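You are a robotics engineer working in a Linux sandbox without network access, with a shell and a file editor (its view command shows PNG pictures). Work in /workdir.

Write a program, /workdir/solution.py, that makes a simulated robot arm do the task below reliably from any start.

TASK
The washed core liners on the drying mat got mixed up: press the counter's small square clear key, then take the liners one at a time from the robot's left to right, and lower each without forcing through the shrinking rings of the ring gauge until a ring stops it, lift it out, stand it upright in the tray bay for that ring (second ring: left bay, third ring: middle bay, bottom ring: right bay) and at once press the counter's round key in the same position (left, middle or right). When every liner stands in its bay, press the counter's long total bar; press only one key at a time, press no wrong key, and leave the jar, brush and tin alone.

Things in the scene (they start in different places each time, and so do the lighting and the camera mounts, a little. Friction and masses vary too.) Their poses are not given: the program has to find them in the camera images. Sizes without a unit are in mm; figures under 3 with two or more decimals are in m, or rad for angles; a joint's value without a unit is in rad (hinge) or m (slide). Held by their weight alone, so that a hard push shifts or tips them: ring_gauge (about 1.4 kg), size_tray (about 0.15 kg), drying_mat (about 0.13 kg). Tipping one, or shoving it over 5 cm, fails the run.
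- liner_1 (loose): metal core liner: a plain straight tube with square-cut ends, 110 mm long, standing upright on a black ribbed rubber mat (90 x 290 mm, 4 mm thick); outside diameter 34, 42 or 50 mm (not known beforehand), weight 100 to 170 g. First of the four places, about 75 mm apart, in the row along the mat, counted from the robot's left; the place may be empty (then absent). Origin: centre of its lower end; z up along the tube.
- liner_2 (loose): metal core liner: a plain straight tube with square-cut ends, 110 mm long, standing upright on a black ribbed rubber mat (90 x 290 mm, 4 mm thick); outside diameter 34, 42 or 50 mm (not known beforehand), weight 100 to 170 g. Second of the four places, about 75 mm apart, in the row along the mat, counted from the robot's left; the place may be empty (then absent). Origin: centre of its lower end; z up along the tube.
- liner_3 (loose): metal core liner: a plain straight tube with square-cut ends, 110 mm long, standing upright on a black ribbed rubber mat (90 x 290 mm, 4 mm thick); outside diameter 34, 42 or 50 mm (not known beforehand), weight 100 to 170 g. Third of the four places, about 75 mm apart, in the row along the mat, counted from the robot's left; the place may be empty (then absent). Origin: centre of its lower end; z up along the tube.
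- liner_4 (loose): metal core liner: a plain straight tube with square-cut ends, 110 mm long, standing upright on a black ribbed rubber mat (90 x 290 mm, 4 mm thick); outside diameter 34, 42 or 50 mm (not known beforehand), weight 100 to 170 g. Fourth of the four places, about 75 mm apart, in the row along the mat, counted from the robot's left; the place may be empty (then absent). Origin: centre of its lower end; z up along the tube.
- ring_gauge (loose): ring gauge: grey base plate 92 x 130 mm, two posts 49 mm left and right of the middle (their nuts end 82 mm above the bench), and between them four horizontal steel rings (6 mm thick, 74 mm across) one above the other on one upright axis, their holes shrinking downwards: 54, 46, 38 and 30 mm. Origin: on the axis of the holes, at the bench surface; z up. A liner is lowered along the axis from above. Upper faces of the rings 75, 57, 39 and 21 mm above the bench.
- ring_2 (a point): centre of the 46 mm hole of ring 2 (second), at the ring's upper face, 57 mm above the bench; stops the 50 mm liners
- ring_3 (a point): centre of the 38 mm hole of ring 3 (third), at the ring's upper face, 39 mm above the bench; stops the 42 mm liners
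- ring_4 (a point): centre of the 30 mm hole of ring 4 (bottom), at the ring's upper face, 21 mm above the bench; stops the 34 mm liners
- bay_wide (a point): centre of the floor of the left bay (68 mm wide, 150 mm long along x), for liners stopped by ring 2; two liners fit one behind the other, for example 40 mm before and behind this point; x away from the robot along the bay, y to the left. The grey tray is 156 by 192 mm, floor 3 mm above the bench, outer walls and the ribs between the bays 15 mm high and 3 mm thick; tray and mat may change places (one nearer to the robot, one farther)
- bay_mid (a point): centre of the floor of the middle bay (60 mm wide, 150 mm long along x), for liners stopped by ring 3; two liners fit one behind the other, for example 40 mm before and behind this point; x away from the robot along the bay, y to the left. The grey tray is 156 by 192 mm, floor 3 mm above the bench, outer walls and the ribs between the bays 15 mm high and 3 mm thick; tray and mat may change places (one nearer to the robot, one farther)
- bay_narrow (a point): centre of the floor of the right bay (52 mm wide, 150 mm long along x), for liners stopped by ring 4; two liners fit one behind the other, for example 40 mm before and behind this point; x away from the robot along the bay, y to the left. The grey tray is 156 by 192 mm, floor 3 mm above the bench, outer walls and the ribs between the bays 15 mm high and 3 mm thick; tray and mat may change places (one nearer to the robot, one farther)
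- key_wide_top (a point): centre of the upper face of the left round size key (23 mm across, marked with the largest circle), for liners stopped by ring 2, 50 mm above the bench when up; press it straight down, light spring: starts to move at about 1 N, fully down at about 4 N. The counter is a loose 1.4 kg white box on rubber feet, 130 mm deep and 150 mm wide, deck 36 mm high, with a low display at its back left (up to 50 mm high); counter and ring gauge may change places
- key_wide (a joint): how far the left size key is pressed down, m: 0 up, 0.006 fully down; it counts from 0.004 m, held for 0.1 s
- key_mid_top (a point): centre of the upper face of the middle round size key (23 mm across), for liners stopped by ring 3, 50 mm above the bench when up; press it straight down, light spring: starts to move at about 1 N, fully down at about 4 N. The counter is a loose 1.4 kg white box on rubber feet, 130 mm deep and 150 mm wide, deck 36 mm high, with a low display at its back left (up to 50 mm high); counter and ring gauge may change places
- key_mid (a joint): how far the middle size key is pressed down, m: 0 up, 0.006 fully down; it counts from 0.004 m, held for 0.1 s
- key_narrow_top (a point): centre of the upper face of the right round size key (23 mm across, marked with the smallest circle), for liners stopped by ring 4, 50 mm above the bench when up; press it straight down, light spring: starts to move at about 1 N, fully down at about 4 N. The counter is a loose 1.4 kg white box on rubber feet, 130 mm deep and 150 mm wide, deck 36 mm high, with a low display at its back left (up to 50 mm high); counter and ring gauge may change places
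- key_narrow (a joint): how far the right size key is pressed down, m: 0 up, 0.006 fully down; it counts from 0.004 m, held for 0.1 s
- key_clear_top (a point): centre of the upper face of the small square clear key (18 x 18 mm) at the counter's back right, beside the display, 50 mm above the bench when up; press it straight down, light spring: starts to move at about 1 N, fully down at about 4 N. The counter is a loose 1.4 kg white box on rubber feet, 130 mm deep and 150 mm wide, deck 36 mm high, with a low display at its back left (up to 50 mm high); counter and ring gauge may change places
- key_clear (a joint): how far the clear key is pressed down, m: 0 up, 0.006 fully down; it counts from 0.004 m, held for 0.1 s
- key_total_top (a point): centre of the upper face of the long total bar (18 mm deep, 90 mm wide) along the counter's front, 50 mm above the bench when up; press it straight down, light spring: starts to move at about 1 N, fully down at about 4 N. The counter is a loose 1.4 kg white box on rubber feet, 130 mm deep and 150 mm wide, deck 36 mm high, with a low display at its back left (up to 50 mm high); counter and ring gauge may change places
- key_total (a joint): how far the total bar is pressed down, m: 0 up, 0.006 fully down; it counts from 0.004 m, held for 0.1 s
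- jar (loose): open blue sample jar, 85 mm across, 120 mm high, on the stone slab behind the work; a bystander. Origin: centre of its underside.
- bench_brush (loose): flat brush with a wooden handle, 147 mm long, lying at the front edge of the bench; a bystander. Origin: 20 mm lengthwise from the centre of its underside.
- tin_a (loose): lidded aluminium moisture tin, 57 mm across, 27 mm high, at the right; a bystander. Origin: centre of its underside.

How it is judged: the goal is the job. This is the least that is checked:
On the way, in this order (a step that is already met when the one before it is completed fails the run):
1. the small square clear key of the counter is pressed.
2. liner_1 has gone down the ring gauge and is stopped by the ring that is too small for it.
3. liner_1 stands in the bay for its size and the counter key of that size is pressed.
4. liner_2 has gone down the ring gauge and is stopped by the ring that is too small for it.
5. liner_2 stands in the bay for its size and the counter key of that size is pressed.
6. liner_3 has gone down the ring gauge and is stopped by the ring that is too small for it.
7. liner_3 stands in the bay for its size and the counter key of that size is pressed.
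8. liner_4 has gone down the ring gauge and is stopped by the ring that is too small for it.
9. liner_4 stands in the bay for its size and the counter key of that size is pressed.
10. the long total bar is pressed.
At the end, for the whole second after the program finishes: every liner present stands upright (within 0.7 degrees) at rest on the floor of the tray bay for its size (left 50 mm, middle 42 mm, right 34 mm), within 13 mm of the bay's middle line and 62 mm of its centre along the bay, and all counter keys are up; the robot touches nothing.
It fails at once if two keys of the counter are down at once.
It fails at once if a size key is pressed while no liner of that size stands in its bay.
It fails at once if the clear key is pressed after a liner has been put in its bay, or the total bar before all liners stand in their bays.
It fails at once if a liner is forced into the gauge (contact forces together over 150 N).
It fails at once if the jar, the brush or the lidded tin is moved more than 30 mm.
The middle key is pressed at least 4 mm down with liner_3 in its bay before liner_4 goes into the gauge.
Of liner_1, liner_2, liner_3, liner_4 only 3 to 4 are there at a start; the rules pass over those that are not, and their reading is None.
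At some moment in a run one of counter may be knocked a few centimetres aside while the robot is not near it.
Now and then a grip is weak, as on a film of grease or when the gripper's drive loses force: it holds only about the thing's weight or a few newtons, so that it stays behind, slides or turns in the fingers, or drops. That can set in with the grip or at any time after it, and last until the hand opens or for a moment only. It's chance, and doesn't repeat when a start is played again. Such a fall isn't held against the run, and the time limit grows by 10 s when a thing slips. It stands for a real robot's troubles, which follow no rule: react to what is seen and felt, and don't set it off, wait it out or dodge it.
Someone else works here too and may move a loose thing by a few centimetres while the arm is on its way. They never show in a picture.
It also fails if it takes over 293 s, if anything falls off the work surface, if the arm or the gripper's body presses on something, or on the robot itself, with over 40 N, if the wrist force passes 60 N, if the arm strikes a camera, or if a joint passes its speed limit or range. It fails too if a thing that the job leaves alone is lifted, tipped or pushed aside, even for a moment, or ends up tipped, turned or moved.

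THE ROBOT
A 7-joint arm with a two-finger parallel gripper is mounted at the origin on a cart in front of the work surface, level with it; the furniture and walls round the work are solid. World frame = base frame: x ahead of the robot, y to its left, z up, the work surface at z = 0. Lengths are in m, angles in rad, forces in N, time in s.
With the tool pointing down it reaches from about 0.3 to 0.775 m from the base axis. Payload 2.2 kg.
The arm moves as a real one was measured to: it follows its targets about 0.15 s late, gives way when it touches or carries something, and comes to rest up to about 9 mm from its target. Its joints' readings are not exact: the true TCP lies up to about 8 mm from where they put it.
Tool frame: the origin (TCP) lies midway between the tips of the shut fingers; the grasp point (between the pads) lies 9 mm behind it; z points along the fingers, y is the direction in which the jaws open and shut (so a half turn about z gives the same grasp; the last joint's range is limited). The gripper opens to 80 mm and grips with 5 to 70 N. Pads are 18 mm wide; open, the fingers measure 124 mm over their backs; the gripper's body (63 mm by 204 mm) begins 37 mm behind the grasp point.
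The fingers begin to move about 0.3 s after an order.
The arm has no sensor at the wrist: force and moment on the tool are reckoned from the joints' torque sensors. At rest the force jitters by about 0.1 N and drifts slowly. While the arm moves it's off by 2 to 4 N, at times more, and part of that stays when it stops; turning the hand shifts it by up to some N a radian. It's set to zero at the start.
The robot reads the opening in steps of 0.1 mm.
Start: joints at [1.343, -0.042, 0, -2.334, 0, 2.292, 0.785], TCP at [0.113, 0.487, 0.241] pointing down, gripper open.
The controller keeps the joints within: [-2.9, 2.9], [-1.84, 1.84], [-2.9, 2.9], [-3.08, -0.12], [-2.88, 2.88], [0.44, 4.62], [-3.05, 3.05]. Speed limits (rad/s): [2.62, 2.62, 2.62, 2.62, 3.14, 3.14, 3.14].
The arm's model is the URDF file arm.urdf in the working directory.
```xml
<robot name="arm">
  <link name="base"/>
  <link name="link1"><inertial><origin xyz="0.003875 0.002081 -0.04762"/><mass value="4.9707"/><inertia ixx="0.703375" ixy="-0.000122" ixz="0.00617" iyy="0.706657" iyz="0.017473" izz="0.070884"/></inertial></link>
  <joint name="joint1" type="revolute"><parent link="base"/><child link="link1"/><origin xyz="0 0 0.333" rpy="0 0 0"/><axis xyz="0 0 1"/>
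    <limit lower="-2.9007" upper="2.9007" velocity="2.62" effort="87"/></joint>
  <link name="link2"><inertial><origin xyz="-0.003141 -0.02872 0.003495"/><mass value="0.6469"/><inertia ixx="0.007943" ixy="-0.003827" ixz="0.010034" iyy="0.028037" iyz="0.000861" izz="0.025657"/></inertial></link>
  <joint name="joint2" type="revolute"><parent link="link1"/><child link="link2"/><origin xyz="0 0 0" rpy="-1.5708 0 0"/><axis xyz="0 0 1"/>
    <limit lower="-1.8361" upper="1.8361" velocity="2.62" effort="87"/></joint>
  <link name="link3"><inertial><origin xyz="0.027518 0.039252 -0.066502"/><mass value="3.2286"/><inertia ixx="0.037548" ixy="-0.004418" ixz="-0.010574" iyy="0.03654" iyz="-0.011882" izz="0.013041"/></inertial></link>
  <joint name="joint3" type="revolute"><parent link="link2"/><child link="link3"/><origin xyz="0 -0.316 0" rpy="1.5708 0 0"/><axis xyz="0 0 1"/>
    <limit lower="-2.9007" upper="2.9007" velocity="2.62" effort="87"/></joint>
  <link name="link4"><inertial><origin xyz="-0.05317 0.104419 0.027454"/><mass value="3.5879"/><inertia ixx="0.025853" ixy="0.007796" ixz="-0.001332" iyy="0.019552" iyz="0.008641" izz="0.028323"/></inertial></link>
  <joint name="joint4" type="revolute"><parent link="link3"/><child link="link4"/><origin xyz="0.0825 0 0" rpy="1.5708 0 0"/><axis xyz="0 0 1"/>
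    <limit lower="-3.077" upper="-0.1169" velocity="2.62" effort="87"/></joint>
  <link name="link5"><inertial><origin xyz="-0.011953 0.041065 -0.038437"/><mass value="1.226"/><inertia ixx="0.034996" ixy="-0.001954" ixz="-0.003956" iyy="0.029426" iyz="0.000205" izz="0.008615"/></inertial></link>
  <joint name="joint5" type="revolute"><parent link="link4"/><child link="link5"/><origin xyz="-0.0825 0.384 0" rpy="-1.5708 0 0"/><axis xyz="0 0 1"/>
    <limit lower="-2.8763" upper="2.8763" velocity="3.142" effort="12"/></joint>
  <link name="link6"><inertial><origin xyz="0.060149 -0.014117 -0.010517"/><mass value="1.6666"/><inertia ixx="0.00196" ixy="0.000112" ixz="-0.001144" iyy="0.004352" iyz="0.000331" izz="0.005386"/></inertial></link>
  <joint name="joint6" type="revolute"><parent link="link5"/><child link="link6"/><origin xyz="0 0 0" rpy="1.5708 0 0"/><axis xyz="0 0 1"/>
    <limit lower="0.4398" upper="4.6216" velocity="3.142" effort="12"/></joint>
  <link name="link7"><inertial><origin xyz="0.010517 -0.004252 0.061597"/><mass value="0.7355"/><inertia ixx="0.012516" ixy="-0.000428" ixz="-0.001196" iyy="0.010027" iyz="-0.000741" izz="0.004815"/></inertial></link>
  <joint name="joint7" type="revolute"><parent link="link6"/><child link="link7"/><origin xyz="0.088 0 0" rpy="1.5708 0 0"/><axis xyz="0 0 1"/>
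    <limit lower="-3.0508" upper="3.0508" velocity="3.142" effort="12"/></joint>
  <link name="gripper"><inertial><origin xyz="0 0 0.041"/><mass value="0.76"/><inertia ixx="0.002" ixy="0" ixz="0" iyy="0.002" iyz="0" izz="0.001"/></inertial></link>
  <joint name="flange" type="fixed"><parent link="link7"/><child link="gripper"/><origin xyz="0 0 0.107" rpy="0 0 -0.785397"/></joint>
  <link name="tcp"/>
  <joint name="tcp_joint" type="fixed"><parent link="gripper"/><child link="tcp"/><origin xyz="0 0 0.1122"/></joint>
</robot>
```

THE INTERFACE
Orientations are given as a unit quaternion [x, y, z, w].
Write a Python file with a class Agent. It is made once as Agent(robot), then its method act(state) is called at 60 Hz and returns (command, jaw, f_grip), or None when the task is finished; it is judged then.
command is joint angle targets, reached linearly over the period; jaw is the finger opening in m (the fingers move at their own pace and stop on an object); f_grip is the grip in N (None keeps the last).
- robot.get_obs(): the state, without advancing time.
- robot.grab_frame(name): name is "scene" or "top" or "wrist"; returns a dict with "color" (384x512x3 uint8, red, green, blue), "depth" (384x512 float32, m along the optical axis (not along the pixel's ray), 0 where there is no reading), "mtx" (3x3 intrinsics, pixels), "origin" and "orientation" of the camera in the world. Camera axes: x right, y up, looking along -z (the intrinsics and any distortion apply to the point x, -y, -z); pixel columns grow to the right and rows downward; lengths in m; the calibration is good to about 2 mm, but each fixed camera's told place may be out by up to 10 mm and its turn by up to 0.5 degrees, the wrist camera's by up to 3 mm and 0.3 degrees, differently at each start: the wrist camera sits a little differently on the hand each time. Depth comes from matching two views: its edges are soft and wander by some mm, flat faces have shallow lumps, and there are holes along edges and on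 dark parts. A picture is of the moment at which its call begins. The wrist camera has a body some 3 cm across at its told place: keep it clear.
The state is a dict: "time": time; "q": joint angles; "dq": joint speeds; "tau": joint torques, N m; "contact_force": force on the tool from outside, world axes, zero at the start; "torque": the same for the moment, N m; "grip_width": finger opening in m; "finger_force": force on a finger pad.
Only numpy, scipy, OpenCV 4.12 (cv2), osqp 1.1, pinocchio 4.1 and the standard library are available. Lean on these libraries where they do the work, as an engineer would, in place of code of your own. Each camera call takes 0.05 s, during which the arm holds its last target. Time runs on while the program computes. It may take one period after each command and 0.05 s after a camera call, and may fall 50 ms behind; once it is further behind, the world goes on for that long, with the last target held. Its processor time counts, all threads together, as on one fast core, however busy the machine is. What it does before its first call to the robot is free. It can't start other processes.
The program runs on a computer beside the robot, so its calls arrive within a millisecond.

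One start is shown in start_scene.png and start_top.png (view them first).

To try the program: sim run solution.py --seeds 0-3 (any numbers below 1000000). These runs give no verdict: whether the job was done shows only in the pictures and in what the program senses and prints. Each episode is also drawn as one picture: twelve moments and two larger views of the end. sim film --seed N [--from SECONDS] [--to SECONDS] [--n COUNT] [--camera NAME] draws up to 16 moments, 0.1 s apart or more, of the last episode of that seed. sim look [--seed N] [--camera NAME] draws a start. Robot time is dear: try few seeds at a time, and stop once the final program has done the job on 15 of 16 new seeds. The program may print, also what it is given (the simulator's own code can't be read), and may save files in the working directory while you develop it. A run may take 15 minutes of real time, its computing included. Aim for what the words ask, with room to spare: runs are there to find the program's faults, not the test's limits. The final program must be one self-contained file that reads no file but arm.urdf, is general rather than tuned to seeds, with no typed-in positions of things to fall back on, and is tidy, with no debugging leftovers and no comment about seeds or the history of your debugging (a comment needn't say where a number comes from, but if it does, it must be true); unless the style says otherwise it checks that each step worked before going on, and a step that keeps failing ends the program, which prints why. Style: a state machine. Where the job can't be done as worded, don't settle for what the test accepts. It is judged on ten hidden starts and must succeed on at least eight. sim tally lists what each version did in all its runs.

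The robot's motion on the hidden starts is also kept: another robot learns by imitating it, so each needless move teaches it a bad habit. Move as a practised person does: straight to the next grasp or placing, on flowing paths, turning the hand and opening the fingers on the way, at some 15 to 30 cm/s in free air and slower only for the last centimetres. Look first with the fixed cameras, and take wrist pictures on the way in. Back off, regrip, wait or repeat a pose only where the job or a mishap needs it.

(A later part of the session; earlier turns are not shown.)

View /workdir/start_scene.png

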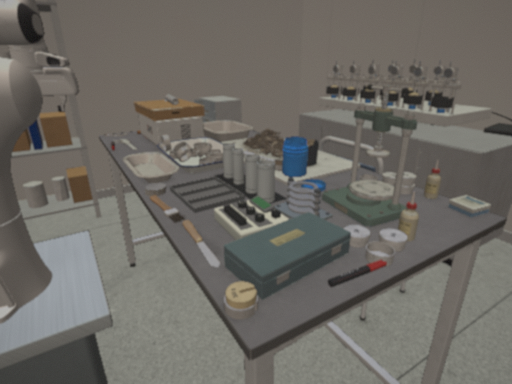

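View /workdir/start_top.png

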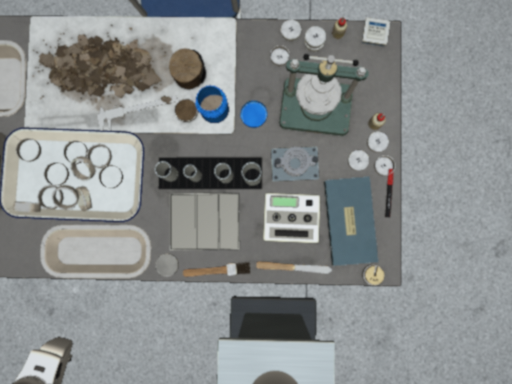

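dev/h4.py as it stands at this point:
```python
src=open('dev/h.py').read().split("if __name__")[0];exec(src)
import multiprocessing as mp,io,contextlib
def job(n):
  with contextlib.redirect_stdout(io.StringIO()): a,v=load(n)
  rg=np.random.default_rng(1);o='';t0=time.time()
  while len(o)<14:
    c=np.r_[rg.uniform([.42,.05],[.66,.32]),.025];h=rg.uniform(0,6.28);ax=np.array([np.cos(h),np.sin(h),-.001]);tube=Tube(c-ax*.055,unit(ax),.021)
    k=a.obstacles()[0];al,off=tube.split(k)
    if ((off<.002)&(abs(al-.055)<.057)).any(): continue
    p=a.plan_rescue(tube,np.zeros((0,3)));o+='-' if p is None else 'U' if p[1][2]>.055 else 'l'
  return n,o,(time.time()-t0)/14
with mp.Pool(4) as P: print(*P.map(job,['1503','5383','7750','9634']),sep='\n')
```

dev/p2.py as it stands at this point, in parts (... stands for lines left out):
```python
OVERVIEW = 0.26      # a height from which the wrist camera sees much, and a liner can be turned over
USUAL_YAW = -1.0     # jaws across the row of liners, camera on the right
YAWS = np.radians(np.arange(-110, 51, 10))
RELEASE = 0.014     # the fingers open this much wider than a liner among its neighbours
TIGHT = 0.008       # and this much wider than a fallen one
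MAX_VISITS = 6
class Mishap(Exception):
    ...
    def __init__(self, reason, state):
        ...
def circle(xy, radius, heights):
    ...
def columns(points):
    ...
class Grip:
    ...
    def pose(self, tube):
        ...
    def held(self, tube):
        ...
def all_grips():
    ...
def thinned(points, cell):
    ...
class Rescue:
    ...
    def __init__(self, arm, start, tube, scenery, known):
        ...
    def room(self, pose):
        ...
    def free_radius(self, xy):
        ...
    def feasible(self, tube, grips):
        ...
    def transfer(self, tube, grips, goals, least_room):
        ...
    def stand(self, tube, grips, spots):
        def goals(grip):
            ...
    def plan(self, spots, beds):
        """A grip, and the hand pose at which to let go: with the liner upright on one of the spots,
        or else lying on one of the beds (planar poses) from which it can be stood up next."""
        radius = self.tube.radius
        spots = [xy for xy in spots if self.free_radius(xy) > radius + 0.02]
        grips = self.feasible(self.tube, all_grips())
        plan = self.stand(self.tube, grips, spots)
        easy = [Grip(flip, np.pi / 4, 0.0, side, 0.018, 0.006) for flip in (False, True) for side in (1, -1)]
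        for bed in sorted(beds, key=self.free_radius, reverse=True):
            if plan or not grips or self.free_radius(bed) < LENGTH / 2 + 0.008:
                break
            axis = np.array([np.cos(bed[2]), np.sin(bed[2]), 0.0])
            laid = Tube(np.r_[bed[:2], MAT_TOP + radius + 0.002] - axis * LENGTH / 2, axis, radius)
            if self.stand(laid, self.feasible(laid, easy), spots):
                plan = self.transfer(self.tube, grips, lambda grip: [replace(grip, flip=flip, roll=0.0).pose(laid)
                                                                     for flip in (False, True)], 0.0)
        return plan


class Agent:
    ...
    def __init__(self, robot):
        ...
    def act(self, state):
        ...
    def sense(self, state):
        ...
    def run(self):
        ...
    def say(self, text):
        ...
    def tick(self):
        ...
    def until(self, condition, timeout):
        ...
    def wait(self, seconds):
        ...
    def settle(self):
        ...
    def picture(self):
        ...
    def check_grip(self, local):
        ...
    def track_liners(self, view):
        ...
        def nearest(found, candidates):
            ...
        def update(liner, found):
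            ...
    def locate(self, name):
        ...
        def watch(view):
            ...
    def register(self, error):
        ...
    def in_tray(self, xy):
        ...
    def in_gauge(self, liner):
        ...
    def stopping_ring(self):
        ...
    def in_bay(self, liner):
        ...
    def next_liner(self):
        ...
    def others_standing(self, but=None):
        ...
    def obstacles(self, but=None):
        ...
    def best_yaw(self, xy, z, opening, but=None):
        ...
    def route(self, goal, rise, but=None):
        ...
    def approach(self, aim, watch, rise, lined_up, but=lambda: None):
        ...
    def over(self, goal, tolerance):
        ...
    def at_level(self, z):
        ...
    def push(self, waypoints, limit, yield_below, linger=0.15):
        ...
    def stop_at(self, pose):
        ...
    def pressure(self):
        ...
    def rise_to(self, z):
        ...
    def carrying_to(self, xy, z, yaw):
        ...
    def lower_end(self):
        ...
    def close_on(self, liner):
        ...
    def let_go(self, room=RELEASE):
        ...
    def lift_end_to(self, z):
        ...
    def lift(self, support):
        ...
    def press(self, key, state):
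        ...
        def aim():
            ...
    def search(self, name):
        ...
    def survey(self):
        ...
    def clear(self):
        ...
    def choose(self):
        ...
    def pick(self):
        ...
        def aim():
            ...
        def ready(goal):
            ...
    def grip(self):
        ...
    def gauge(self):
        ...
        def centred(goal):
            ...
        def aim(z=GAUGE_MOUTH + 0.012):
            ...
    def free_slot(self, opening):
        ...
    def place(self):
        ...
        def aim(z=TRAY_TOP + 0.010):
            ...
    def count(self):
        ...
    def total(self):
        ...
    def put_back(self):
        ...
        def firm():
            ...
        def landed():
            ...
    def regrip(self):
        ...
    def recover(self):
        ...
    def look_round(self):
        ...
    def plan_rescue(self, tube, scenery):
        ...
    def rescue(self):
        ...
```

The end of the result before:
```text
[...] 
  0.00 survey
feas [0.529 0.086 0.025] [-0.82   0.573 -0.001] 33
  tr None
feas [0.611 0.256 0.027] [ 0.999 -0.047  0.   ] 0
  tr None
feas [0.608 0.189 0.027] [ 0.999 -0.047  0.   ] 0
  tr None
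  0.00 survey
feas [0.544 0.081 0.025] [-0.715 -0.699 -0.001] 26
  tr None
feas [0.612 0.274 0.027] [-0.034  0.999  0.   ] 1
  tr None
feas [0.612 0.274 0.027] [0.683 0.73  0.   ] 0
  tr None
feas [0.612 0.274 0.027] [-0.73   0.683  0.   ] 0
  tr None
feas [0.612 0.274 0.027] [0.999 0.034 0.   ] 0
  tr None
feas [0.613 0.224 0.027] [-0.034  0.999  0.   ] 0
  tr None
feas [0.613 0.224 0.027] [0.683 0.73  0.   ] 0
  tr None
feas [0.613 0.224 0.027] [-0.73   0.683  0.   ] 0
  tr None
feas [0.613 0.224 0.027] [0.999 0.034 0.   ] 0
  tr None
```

```bash
cd /workdir; python - <<'E'
p=open('dev/p2.py').read()
a="easy = [Grip(flip, np.pi / 4, 0.0, side, 0.018, 0.006) for flip in (False, True) for side in (1, -1)]"
assert a in p
p=p.replace(a,"easy = [grip for grip in all_grips() if 0.7 < grip.angle < 1.2 and grip.along == 0.018 and grip.shy]")
open('dev/p2.py','w').write(p)
E
export OMP_NUM_THREADS=1 OPENBLAS_NUM_THREADS=1; python dev/h4.py; cat dev/p2.py | sed -n '/^class Agent/,$p' | head -330
```

```bash
cd /workdir; cat dev/p2.py | sed -n '/^class Agent/,$p' | tail -n +331
```

```text
('1503', 'l-U-UUUllUUUlU', 2.9957821709769115)
('5383', 'UUU-UUUUUUUUUU', 2.283216561589922)
('7750', 'U-UUU-UUUUUUlU', 1.9343292202268327)
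('9634', 'UU-UU-UUUllUUU', 2.288555775369917)
class Agent:
    """The state machine.  Each state is a generator that yields once per control period and
    returns the name of the next state:

        survey -> clear -> choose -> pick -> gauge -> place -> count -> choose ... -> total
    """

    def __init__(self, robot):
        self.robot, self.arm = robot, Arm()
        self.path = self.obs = self.hand = self.clock = None
        self.jaw, self.squeeze, self.yielding, self.shutter = JAW_MAX, GRIP, False, False
        self.forces = deque(maxlen=30)
        self.where = {}                 # planar poses of counter, gauge, tray and mat
        self.rough = set(SHAPES)        # those of them that only the top camera has seen
        self.top_errors = []            # how far off the top camera has turned out to be
        self.clutter = np.zeros((0, 3))
        self.liners = []
        self.liner = None               # the one being worked on
        self.fallen = None              # its Tube and the points round it, when it has fallen
        self.held = None                # a Tube in tool axes
        self.held_width = None
        self.support = None             # the pose it was lifted from, while it can still be put back
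        self.visits = Counter()         # of each state, since the last liner was counted
        self.machine = self.run()

    # ---- the control period

    def act(self, state):
        self.sense(state)
        if self.path is None:
            self.arm.start(self.obs["q"])
            self.path = Path(make_pose(self.tcp, self.tcp[2], np.arctan2(*self.hand.rotation[1::-1, 0])))
            self.clock = self.time - DT
        if next(self.machine, "done") == "done":
            return None
        for _ in range(int(np.clip(round((self.time - self.clock) / DT), 1, 5))):
            self.arm.advance(self.path.step())
        self.clock = self.time
        # A picture freezes the target, so the target is led by half of that pause.
        return self.arm.command(self.obs["q"], self.yielding, 0.025 * self.shutter), self.jaw, self.squeeze

    def sense(self, state):
        self.obs, self.time = state, state["time"]
        self.hand = self.arm.forward(state["q"] + self.arm.offsets)
        self.tcp = self.hand.translation
        self.forces.append(state["contact_force"][2])

    def run(self):
        state, trouble = "survey", "it makes no progress"
        while state is not None:
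            self.say(state)
            self.visits[state] += state != "choose"
            if self.visits[state] > MAX_VISITS:
                trouble = f"{state} was tried {MAX_VISITS} times; last trouble: {trouble}"
                break
            try:
                state = yield from getattr(self, state)()
            except Mishap as mishap:
                self.say(f"{state}: {mishap}")
                self.yielding = self.shutter = False
                state, trouble = mishap.state, str(mishap)
                if state is None:
                    break
        else:
            return
        self.say(f"giving up: {trouble}")
        self.held = None
        self.path.follow([])
        yield from self.settle()

    def say(self, text):
        print(f"{self.time:6.2f} {text}")

    def tick(self):
        yield
        if self.held is None:
            return
        if self.obs["grip_width"] < self.held_width - 0.005:
            raise Mishap("the liner has left the fingers", "recover")
        if self.obs["finger_force"] < GRIP / 2:
            self.squeeze = FULL_GRIP
        if self.support is not None:
            moved = self.tcp - self.support[:3]
            if np.linalg.norm(moved[:2]) > 0.006 or moved[2] > 0.06:
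                self.support = None
            elif self.obs["finger_force"] < GRIP / 2:
                raise Mishap("the grip is fading", "put_back")

    def until(self, condition, timeout):
        end = self.time + timeout
        while not condition():
            if self.time >= end - 1e-6:
                return False
            yield from self.tick()
        return True

    def wait(self, seconds):
        yield from self.until(lambda: False, seconds)

    def settle(self):
        yield from self.until(lambda: self.path.at_rest, 10)

    # ---- looking

    def picture(self):
        """A levelled wrist picture, which also refreshes the calibration, the liners and the grip."""
        self.shutter = True
        yield from self.tick()
        self.shutter = False
        q = self.robot.get_obs()["q"]
        view = View(self.robot.grab_frame("wrist"), self.arm.camera(q)[1], 0.012)
        plane = view.bench(0.001, 0.02)
        trusted = plane is not None and self.arm.calibrate(q, *plane)
        hand, camera = self.arm.camera(q)
        if trusted:
            view.level(camera, *plane)
            hand = view.camera * camera.inverse() * hand
        points = view.points(2)
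        local = (points - hand.translation) @ hand.rotation
        outside = (local[:, 2] > 0.012) | (np.abs(local[:, 0]) > 0.02)
        outside |= np.abs(local[:, 1]) < self.obs["grip_width"] / 2 - 0.004
        self.dbg = dict(trusted=trusted, plane=plane is not None)
        if self.held is not None:
            self.check_grip(local)
            along, off = self.held.split(local)
            outside &= (off > 0.006) | (along > LENGTH + 0.01)
        view.scenery = points[outside]
        self.track_liners(view)
        self.sense(self.robot.get_obs())
        return view

    def check_grip(self, local):
        tube = tube_in_hand(local, self.held)
        self.dbg["tube"] = tube
        if tube is not None and tube.end[2] < -0.005:
            self.held = tube

    def track_liners(self, view):
        """Match the upright liners in a picture with those on record."""
        unseen = [liner for liner in self.liners if liner is not self.liner or self.held is None]
        strangers, view.liners = [], []

        def nearest(found, candidates):
            return min(candidates, key=lambda liner: np.linalg.norm(liner.xy - found.xy), default=None)

        def update(liner, found):
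            if not liner.sightings:
                liner.sightings = 1
                self.register(found.xy - liner.xy)
            elif liner.counted and np.linalg.norm(found.xy - liner.xy) > 0.006:
                self.locate("tray")(view)
            liner.xy, liner.radius, liner.top, liner.standing = found.xy, found.radius, found.top, True
            liner.sightings += 1
            unseen.remove(liner)
            view.liners.append(liner)

        for found in standing_liners(view.scenery, view.camera.translation):
            known = nearest(found, [liner for liner in unseen if liner.standing])
            if known is None or np.linalg.norm(known.xy - found.xy) > 0.033:
                strangers.append(found)
            elif known.sightings < 3 or known.radius == found.radius:
                update(known, found)
        for liner in unseen:
            liner.standing = liner.standing and not view.sees_past(liner.xy)
        for found in strangers:
            known = nearest(found, [liner for liner in unseen if liner.radius == found.radius
                                    and (not liner.standing or np.linalg.norm(liner.xy - found.xy) < 0.055)])
            if known is not None:
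                update(known, found)
            elif not self.in_tray(found.xy):
                found.sightings = 1
                self.liners.append(found)
        self.liners = [liner for liner in self.liners if liner.standing or liner.sightings >= 3]
        for liner in view.liners:
            if liner.home is None:
                liner.home = liner.xy

    def locate(self, name):
        """A watcher for approach() that keeps a thing's planar pose up to date."""
        def watch(view):
            planar = find_close_up(view, name, self.where[name], 0.07)
            if planar is not None:
                if name in self.rough:
                    self.rough.remove(name)
                    self.register((planar - self.where[name])[:2])
                self.where[name] = planar
            return planar is not None
        return watch

    def register(self, error):
        """A first close look shows the top camera's error: correct all that only it has seen."""
        if np.linalg.norm(error) > 0.022:
            return
        applied = np.median(self.top_errors, axis=0) if self.top_errors else np.zeros(2)
        self.top_errors.append(error + applied)
        shift = np.median(self.top_errors, axis=0) - applied
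        self.clutter[:, :2] += shift
        for name in self.rough:
            self.where[name][:2] += shift
        for liner in self.liners:
            if not liner.sightings:
                liner.xy = liner.xy + shift

    def in_tray(self, xy):
        return np.all(np.abs(to_local(self.where["tray"], xy)) < TRAY_HALF)

    def in_gauge(self, liner):
        return np.linalg.norm(liner.xy - self.where["gauge"][:2]) < 0.03

    def stopping_ring(self):
        """The size told by the ring on which the held liner rests; None if it rests on none, or
        on one that the width of the grip says it should have passed."""
        size = min(SIZES, key=lambda size: abs(size.ring - self.lower_end()[2]))
        fits = abs(size.ring - self.lower_end()[2]) < 0.004 and abs(2 * size.radius - self.held_width) < 0.004
        return size if fits else None

    def in_bay(self, liner):
        if liner.size is None or not liner.standing:
            return False
        x, y = to_local(self.where["tray"], liner.xy)
        return abs(x) < 0.060 and abs(y - liner.size.bay) < 0.012 and liner.top < TRAY_FLOOR + LENGTH + 0.005

    def next_liner(self):
        """The one begun, else one that has been upset, else the leftmost not yet counted."""
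        if self.liner is not None:
            return self.liner
        for liner in self.liners:
            if not liner.standing or (liner.counted and not self.in_bay(liner)):
                return liner
        return max((liner for liner in self.liners if not liner.counted), default=None,
                   key=lambda liner: (liner.xy if liner.home is None else liner.home)[1])

    def others_standing(self, but=None):
        return [liner for liner in self.liners if liner.standing and liner is not but]

    # ---- planning

    def obstacles(self, but=None):
        """Points to keep away from, and the room wanted round each."""
        gauge, counter = self.where["gauge"], self.where["counter"]
        deck = np.mgrid[-0.06:0.061:0.02, -0.07:0.071:0.02].reshape(2, -1).T
        groups = [(self.clutter, 0.022), (np.c_[counter[:2] + deck @ turn(counter[2]).T,
                                                np.full(len(deck), DECK)], 0.004),
                  (circle(gauge[:2], 0.037, (0.02, 0.05, GAUGE_MOUTH)), 0.01)]
        groups += [(circle(gauge[:2] + [0, side], 0.01, (0.02, 0.05, GAUGE_TOP)), 0.01) for side in (-0.049, 0.049)]
        groups += [(circle(liner.xy, liner.radius, liner.top - np.arange(0, 0.1, 0.016)), 0.014)
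                   for liner in self.others_standing(but)]
        return np.vstack([p for p, _ in groups]), np.concatenate([np.full(len(p), room) for p, room in groups])

    def best_yaw(self, xy, z, opening, but=None):
        """The yaw nearest to the present one that leaves the hand room there, and its cost."""
        points, room = self.obstacles(but)
        near = (np.linalg.norm(points[:, :2] - xy, axis=1) < 0.14) & (points[:, 2] > z - 0.02)
        points, room = points[near], room[near]
        now = self.path.lead[3] if self.path.lead[3] < YAWS[-1] else USUAL_YAW
        options = []
        for yaw in YAWS:
            pose = make_pose(xy, z, yaw)
            lack = np.max(1 - hand_gaps(pose, opening, points) / room, initial=0.0)
            options.append((10 * lack + 10 * lack ** 2 + abs(yaw - now) + 0.3 * abs(yaw - USUAL_YAW), yaw))
        for cost, yaw in sorted(options):
            if self.arm.reaches(make_pose(xy, z, yaw)):
                return yaw, cost
        raise Mishap("the place is out of reach", None)

    def route(self, goal, rise, but=None):
        """Waypoints over whatever is in the way to a point `rise` above the goal, then down to it."""
        start = self.path.lead
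        length = np.linalg.norm((goal - start)[:2])
        if length < 0.012:
            above = goal.copy()
            above[2] = np.clip(start[2] - 3 * length, goal[2], goal[2] + rise)
            return [(above, LIFT), (goal, NEAR)]
        hang, girth = 0.0, max(self.jaw, self.obs["grip_width"]) / 2 + 0.04
        if self.held is not None:
            hang, girth = self.held.at(LENGTH)[2], self.held.radius + 0.022
        s = np.linspace(0, 1, int(length / 0.01) + 2)
        line = start + np.outer(s, goal - start)
        points = self.obstacles(but)[0]
        points = points[np.linalg.norm(points[:, :2] - (start + goal)[:2] / 2, axis=1) < length / 2 + girth]
        beneath = np.linalg.norm(line[:, None, :2] - points[None, :, :2], axis=2) < girth
        floor = np.max(beneath * points[:, 2], axis=1, initial=TRAY_TOP) + hang + 0.022
        floor[0], floor[-1] = max(floor[0], start[2]), max(floor[-1], goal[2] + rise)
        line[:, 2] = floor
        return [(line[i], LIFT if i == 0 else CRUISE) for i in upper_hull(s, floor)] + [(goal, NEAR)]

    # ---- moving

    def approach(self, aim, watch, rise, lined_up, but=lambda: None):
        """Travel to the pose aim(), correcting it from pictures that watch() reads on the way.

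        Returns once the target has been seen from close by and lined_up(goal) holds; False if
        the hand has come to rest without that.
        """
        sightings, rested = 0, 0
        goal = aim()
        while rested < 10:
            self.path.follow(self.route(goal, rise, but()))
            close = np.linalg.norm((self.path.lead - goal)[:2]) < 0.06
            if (yield from self.until(lambda: sightings and not self.path.ahead and lined_up(goal),
                                      0.15 if close else 0.3)):
                return True
            seen = watch((yield from self.picture()))
            before, goal = goal, aim()
            if np.linalg.norm((goal - before)[:2]) > 0.008:
                sightings = 0
            sightings += seen and np.linalg.norm(self.tcp[:2] - goal[:2]) < 0.06
            rested += np.linalg.norm(self.tcp - goal[:3]) < 0.01
        return False

    def over(self, goal, tolerance):
        """Whether the hand is inside a narrow funnel that leads down to the goal."""
        return np.linalg.norm(self.tcp[:2] - goal[:2]) < tolerance + 0.15 * max(self.tcp[2] - goal[2], 0)

    def at_level(self, z):
        return at_height(self.path.lead, z)

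    def push(self, waypoints, limit, yield_below, linger=0.15):
        """Go down along the waypoints; stop and return True if the upward force rises by the limit."""
        self.path.follow(waypoints)
        self.rest_force = np.median(self.forces)
        end = np.inf
        while self.time < end:
            yield from self.tick()
            self.yielding = self.tcp[2] < yield_below
            if self.pressure() > limit:
                self.yielding = True
                self.stop_at(at_height(self.path.pose, self.tcp[2] - 0.001))
                return True
            if self.path.at_rest:
```

```text
                end = min(end, self.time + linger)
        return False

    def stop_at(self, pose):
        self.path.stop_at(pose)
        self.arm.stop_at(pose)

    def pressure(self):
        return (self.forces[-1] + self.forces[-2]) / 2 - self.rest_force

    def rise_to(self, z):
        """Start straight up; returns while the hand is still moving, so that the next move blends in."""
        self.yielding = False
        self.path.follow([(self.at_level(max(z, self.path.lead[2])), LIFT)])
        yield from self.until(lambda: not self.path.ahead, 5)

    def carrying_to(self, xy, z, yaw):
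        """The hand pose that puts the held liner upright with its lower end at (xy, z)."""
        pose = make_pose(xy, z, yaw)
        lean = swing(rotation(pose) @ self.held.axis, -UP)
        pose[4:] = lean[:2] * np.clip(np.linalg.norm(lean) / 0.01 - 1, 0, 1)
        pose[:3] -= rotation(pose) @ self.held.at(LENGTH)
        return pose

    def lower_end(self):
        return self.hand.act(self.held.at(LENGTH))

    def close_on(self, liner):
        self.jaw = 0.0
        yield from self.until(lambda: self.obs["grip_width"] < 2 * liner.radius + 0.002, 1.5)
        yield from self.until(lambda: self.obs["finger_force"] > GRIP / 2, 0.3)
        yield from self.wait(0.05)
        self.held_width = self.obs["grip_width"]
        self.say(f"grip {self.held_width * 1000:.1f} mm, {self.obs['finger_force']:.1f} N")
        if abs(self.held_width - 2 * liner.radius) > 0.004:
            raise Mishap("the fingers did not close on the liner", "recover")

    def let_go(self, room=RELEASE):
        self.held, self.support = None, None
        self.jaw, self.squeeze = 2 * self.liner.radius + room, GRIP
        yield from self.until(lambda: self.obs["grip_width"] > 2 * self.liner.radius + 0.006, 1.5)

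    def lift_end_to(self, z):
        yield from self.rise_to(z + self.tcp[2] - self.lower_end()[2])

    def lift(self, support):
        """Start to lift the held liner clear of where it stands; returns the state that takes it on."""
        liner, self.support = self.liner, support
        self.rest_force = np.median(self.forces)
        yield from self.lift_end_to(GAUGE_MOUTH + 0.028 if self.in_gauge(liner) else liner.top - LENGTH + 0.033)
        return "gauge" if liner.size is None else "place"

    def press(self, key, state):
        """Press one key with the shut fingers, check that it went down, and start back up."""
        self.jaw = 0.0
        bottom = KEY_TOP - KEY_TRAVEL
        plan = {}

        def aim():
            xy = to_world(self.where["counter"], KEYS[key])
            if not plan or np.linalg.norm(xy - plan["xy"]) > 0.01:
                plan.update(xy=xy, yaw=self.best_yaw(xy, bottom, 0.0)[0])
            return make_pose(xy, KEY_TOP + 0.012, plan["yaw"])

        if not (yield from self.approach(aim, self.locate("counter"), 0.035,
                                         lambda goal: self.over(goal, 0.002) and self.obs["grip_width"] < 0.004)):
            yield from self.search("counter")
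            raise Mishap("the counter was not where it was last seen", state)
        yield from self.push([(self.at_level(KEY_TOP), 0.06), (self.at_level(bottom - 0.005), 0.04)],
                             14.0, bottom + 0.002, linger=0.0)
        yield from self.wait(0.15)
        down = abs(self.tcp[2] - bottom) < 0.002 and self.obs["finger_force"] > 1.2
        self.say(f"key {key}: height {self.tcp[2] * 1000:.1f} mm, force {self.pressure():.1f} N {self.obs['finger_force']:.1f}")
        yield from self.rise_to(KEY_TOP + 0.045)
        if not down:
            raise Mishap(f"the {key} key did not go down", state)

    def search(self, name):
        """Rise for a wider view of a thing that has gone from its place."""
        yield from self.rise_to(OVERVIEW)
        yield from self.settle()
        planar = find_close_up((yield from self.picture()), name, self.where[name], 0.16)
        if planar is not None:
            self.where[name] = planar

    # ---- states

    def survey(self):
        """Find everything with the top camera, and the wrist camera's true seat from the fingers."""
        view = top_view(self.robot.grab_frame("top"))
        for name in SHAPES:
            match = find_from_above(view, name)
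            if match.agreement < 0.2:
                raise Mishap(f"the {name} is not to be seen", "survey")
            self.where[name] = match.planar
        self.liners = liners_from_above(view, self.where["mat"])
        points = view.points(1)
        points = points[(points[:, 2] > 0.025) & (np.abs(points[:, :2] - [0.6, 0]) < [0.32, 0.6]).all(1)]
        for name, half in (("mat", (0.07, 0.17)), ("counter", (0.08, 0.09)), ("gauge", (0.055, 0.08))):
            points = points[(np.abs(to_local(self.where[name], points[:, :2])) > half).any(1)]
        self.clutter = columns(points)

        hand = self.arm.forward(self.robot.get_obs()["q"])
        frame = self.robot.grab_frame("wrist")
        self.arm.mount = hand.inverse() * told_camera(frame)
        self.arm.mount.translation -= mount_error(View(frame, self.arm.mount, 0.012).points(1),
                                                  self.obs["grip_width"])
        yield
        return "clear"

    def clear(self):
        yield from self.press("clear", "clear")
        return "choose"

    def choose(self):
        yield from ()
        liner = self.next_liner()
        if liner is None:
            if len(self.liners) < 3:
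                raise Mishap("fewer than three liners were found", None)
            return "total"
        if not liner.standing:
            self.liner = liner
            return "recover"
        if self.in_bay(liner):
            self.liner = None if liner.counted else liner
            return "choose" if liner.counted else "count"
        return "pick"

    def pick(self):
        """Bring the open fingers down round the upper end of the next liner."""
        plan = {}

        def aim():
            liner = self.next_liner()
            if liner is None or not liner.standing:
                raise Mishap("the liner is gone from its place", "choose")
            self.jaw = min(JAW_MAX, 2 * liner.radius + 0.026)
            if not plan or np.linalg.norm(liner.xy - plan["xy"]) > 0.01:
                plan.update(xy=liner.xy, yaw=self.best_yaw(liner.xy, liner.top - BITE, self.jaw, liner)[0])
            return make_pose(liner.xy, liner.top + 0.010, plan["yaw"])

        def ready(goal):
            return self.over(goal, 0.0035) and abs(self.obs["grip_width"] - self.jaw) < 0.006

        arrived = yield from self.approach(aim, lambda view: self.next_liner() in view.liners, 0.025, ready)
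        liner = self.next_liner()
        if not arrived:
            liner.standing = False
            self.liners = [other for other in self.liners if other is not liner or liner.sightings >= 3]
            raise Mishap("no liner stands there", "choose")
        self.liner, liner.sightings = liner, liner.sightings + 3
        self.rest_force = np.median(self.forces)
        self.path.follow([(self.at_level(liner.top - BITE), NEAR)])
        yield from self.until(lambda: not self.path.ahead or self.pressure() > 8, 2)
        if self.path.ahead:
            self.stop_at(at_height(self.path.pose, self.tcp[2]))
            yield from self.rise_to(liner.top + 0.04)
            raise Mishap("the fingers met something on the way down", "pick")
        return "grip"       # the fingers start late, just as the hand arrives

    def grip(self):
        """Close on the standing liner and start to lift it."""
        liner = self.liner
        yield from self.close_on(liner)
        liner.standing = False
        self.held = Tube(np.array([0, 0, self.tcp[2] - liner.top]), UP, liner.radius)
        if liner.size is None and self.in_gauge(liner):
            liner.size = self.stopping_ring()
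        return (yield from self.lift(self.at_level(self.tcp[2])))

    def gauge(self):
        """Lower the liner through the rings until one stops it; that ring tells its size."""
        expected = nearest_size(self.held.radius)
        drop = self.held.at(LENGTH)[2]
        yaw = self.best_yaw(self.where["gauge"][:2], expected.ring + drop, self.held_width)[0]

        def centred(goal):
            off = np.linalg.norm(self.lower_end()[:2] - self.where["gauge"][:2])
            return off < 0.0011 and self.tcp[2] < goal[2] + 0.012

        def aim(z=GAUGE_MOUTH + 0.012):
            return self.carrying_to(self.where["gauge"][:2], z, yaw)

        if not (yield from self.approach(aim, self.locate("gauge"), 0.018, centred)):
            yield from self.search("gauge")
            raise Mishap("could not line up with the gauge", "gauge")
        touched = yield from self.push([(aim(expected.ring + 0.006), 0.055), (aim(expected.ring - 0.006), CREEP)],
                                       5.0, aim(expected.ring + 0.008)[2])
        yield from self.wait(0.15)
        yield from self.picture()
        self.liner.size = self.stopping_ring()
        self.say(f"stopped at {self.lower_end()[2] * 1000:.1f} mm, touched {touched}, {self.pressure():.1f} N")
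        if self.liner.size is None:
            yield from self.lift_end_to(GAUGE_MOUTH + 0.02)
            raise Mishap("the liner did not come to rest on a ring too small for it", "gauge")
        self.liner.xy, self.liner.top = self.lower_end()[:2], self.liner.size.ring + LENGTH
        if self.obs["finger_force"] < GRIP / 2 or abs(self.held.end[2] + BITE) > 0.01:
            raise Mishap("the grip is too poor to lift the liner out", "regrip")
        return (yield from self.lift(self.at_level(self.tcp[2])))

    def free_slot(self, opening):
        """The best free place in the liner's bay, in tray axes, and the yaw to stand it there with."""
        size, tray = self.liner.size, self.where["tray"]
        end = TRAY_HALF[0] - size.radius - 0.013
        options = []
        for x, penalty in ((-end, 0), (end, 0), (0.0, 100)):
            xy = to_world(tray, [x, size.bay])
            if all(np.linalg.norm(other.xy - xy) > other.radius + size.radius + 0.001
                   for other in self.others_standing()):
                yaw, cost = self.best_yaw(xy, TRAY_FLOOR + self.held.at(LENGTH)[2], opening)
                options.append((cost + penalty + np.linalg.norm(xy - self.tcp[:2]), x, yaw))
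        if not options:
            raise Mishap(f"the {size.name} bay is full", None)
        _, x, yaw = min(options)
        return np.array([x, size.bay]), yaw

    def place(self):
        """Stand the liner in its bay, let go, and see that it stands."""
        liner = self.liner
        slot, yaw = self.free_slot(2 * liner.radius + RELEASE)

        def aim(z=TRAY_TOP + 0.010):
            return self.carrying_to(to_world(self.where["tray"], slot), z, yaw)

        if not (yield from self.approach(aim, self.locate("tray"), 0.025, lambda goal: self.over(goal, 0.0015))):
            yield from self.search("tray")
            raise Mishap("the tray was not where it was last seen", "place")
        touched = yield from self.push([(aim(TRAY_FLOOR + 0.006), 0.07), (aim(TRAY_FLOOR - 0.004), CREEP)],
                                       4.0, aim(TRAY_FLOOR + 0.002)[2])
        end = self.lower_end()
        self.say(f"set down at {end[2] * 1000:.1f} mm, touched {touched}, {self.pressure():.1f} N")
        if end[2] > TRAY_FLOOR + 0.005:
            yield from self.lift_end_to(TRAY_TOP + 0.03)
            raise Mishap("the liner met something above the bay's floor", "place")
        liner.xy, liner.top, liner.standing = end[:2], TRAY_FLOOR + LENGTH, True
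        yield from self.let_go()
        yield from self.rise_to(liner.top + 0.035)
        view = yield from self.picture()
        self.dbg["placed"] = liner in view.liners, to_local(self.where["tray"], liner.xy) - slot, liner.top
        if liner not in view.liners or not self.in_bay(liner):
            raise Mishap("the liner does not stand in its bay", "recover")
        return "choose"

    def count(self):
        yield from self.press(self.liner.size.name, "count")
        self.liner.counted = True
        self.liner = None
        self.visits.clear()
        return "choose"

    def total(self):
        yield from self.press("total", "total")
        yield from self.settle()
        self.say("finished; counted " + ", ".join(liner.size.name for liner in self.liners))

    def put_back(self):
        """The grip has faded just above the liner's support: head back down for a new grip, unless
        squeezing harder has brought the force back."""
        support, self.support = self.support, None
        self.stop_at(self.path.pose)
        self.path.follow([(support, NEAR)])

        def firm():
            return self.obs["finger_force"] > GRIP / 2

        def landed():
            return self.tcp[2] < support[2] + 0.015 and self.pressure() > 8

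        yield from self.until(lambda: firm() or landed() or self.path.at_rest, 3)
        if not firm():
            self.stop_at(at_height(self.path.pose, self.tcp[2]))
            return "regrip"
        self.path.follow([])
        yield from self.picture()
        return (yield from self.lift(support))

    def regrip(self):
        """Open round the liner where it stands, and bring the fingers to the right depth again."""
        yield from self.let_go()
        self.yielding = False
        self.path.follow([(self.at_level(self.liner.top - BITE), NEAR)])
        yield from self.until(lambda: not self.path.ahead, 2)
        return "grip"

    def recover(self):
        """The liner is not where it should be: let go of it, and see whether it stands close by."""
        liner = self.liner
        if self.held is not None:
            liner.xy = self.hand.act(self.held.at(LENGTH / 2))[:2]
        liner.standing, self.held, self.yielding = False, None, False
        self.stop_at(self.path.pose)
        if self.obs["grip_width"] < 2 * liner.radius - 0.004:       # shut fingers might be in its mouth
            self.path.follow([(backed_off(self.path.lead, 0.02), NEAR)])
            yield from self.wait(0.1)
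        yield from self.let_go()
        if np.linalg.norm(self.path.lead[4:]) > 0.15 or self.tcp[2] < 0.07:
            self.path.follow([(backed_off(self.path.lead, 0.06), NEAR)])
            yield from self.until(lambda: not self.path.ahead, 3)
            return "look_round"
        yield from self.rise_to(LENGTH + 0.035 + (nearest_size(liner.radius).ring if self.in_gauge(liner) else MAT_TOP))
        yield from self.settle()
        return "choose" if liner in (yield from self.picture()).liners else "look_round"

    def look_round(self):
        """Look for the liner from high up, first over the place where it was lost, then round that."""
        liner = self.liner
        self.jaw = JAW_MAX
        yield from self.rise_to(OVERVIEW - 0.04)
        for offset in ((0, 0), (0, -0.15), (-0.12, 0), (0, 0.15), (0.1, 0), (0, 0)):
            xy = liner.xy + offset
            xy = xy * np.clip(np.linalg.norm(xy), 0.40, 0.68) / np.linalg.norm(xy)
            self.path.follow([(make_pose(xy, OVERVIEW, USUAL_YAW), CRUISE)])
            yield from self.settle()
            view = yield from self.picture()
            if liner in view.liners:
                return "choose"
            tube = fallen_tube(view, liner.radius, self.where["counter"])
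            if tube is not None:
                for name in ("tray", "gauge", "counter"):
                    self.locate(name)(view)
                liner.xy, self.fallen = tube.at(LENGTH / 2)[:2], (tube, view.scenery)
                return "rescue"
        raise Mishap("the liner is nowhere to be seen", None)

    def plan_rescue(self, tube, scenery):
        mat, tray = self.where["mat"], self.where["tray"]
        spots = [self.liner.home] + [to_world(mat, [0, y]) for y in (0.10, 0.035, -0.035, -0.10)]
        spots += [to_world(tray, [x, SIZES[0].bay]) for x in (-0.035, 0.035)]
        beds = [np.r_[to_world(mat, [0, y]), mat[2] + heading]
                for y in (0.08, 0.03, -0.03, -0.08) for heading in np.radians([90, 45, 135, 0])]
        beds += [np.r_[to_world(tray, [0, size.bay]), tray[2]] for size in SIZES[:2]]
        return Rescue(self.arm, self.path.lead, tube, scenery, self.obstacles()[0]).plan(spots, beds)

    def rescue(self):
        """Take the fallen liner with a slanting hand and stand it up, or first lay it in the open."""
        liner, (tube, scenery) = self.liner, self.fallen
        plan = self.plan_rescue(tube, scenery)
        if plan is None:
            raise Mishap("there is no room to take hold of the fallen liner", None)
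        grip, down = plan
        self.say(f"plan {plan} {tube}")
        self.jaw = 2 * liner.radius + TIGHT
        ready = backed_off(grip.pose(tube), 0.06)
        self.path.follow([(at_height(ready, OVERVIEW), LIFT), (ready, LIFT)])
        yield from self.settle()
        scenery = (yield from self.picture()).scenery
        along, off = tube.split(scenery)
        near = scenery[(np.abs(off) < 0.005) & (np.abs(along - LENGTH / 2) < LENGTH / 2) & (scenery[:, 2] > 0.012)]
        if len(near) < 200:
            raise Mishap("the fallen liner has rolled away", "recover")
        tube = tube.fitted(near)
        pose = grip.pose(tube)
        if (yield from self.push([(backed_off(pose, 0.04), NEAR), (pose, NEAR / 2)], 12.0, 0.0, linger=0.0)):
            raise Mishap("the fingers met something beside the fallen liner", "recover")
        yield from self.close_on(liner)
        self.held = grip.held(tube)
        ready = backed_off(pose, 0.06)
        self.path.follow([(ready, NEAR), (at_height(ready, OVERVIEW), LIFT), (at_height(down, OVERVIEW), LIFT),
                          (at_height(down, down[2] + 0.025), LIFT)])
        yield from self.until(lambda: not self.path.ahead, 20)
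        yield from self.push([(at_height(down, down[2] - 0.008), CREEP)], 5.0, down[2] + 0.004)
        liner.xy = self.hand.act(self.held.at(LENGTH / 2))[:2]
        yield from self.let_go(TIGHT + 0.004)
        self.yielding = False
        away = backed_off(self.path.lead, 0.06)
        self.path.follow([(away, NEAR), (at_height(away, OVERVIEW), LIFT)])
        yield from self.until(lambda: not self.path.ahead, 10)
        return "look_round"
```

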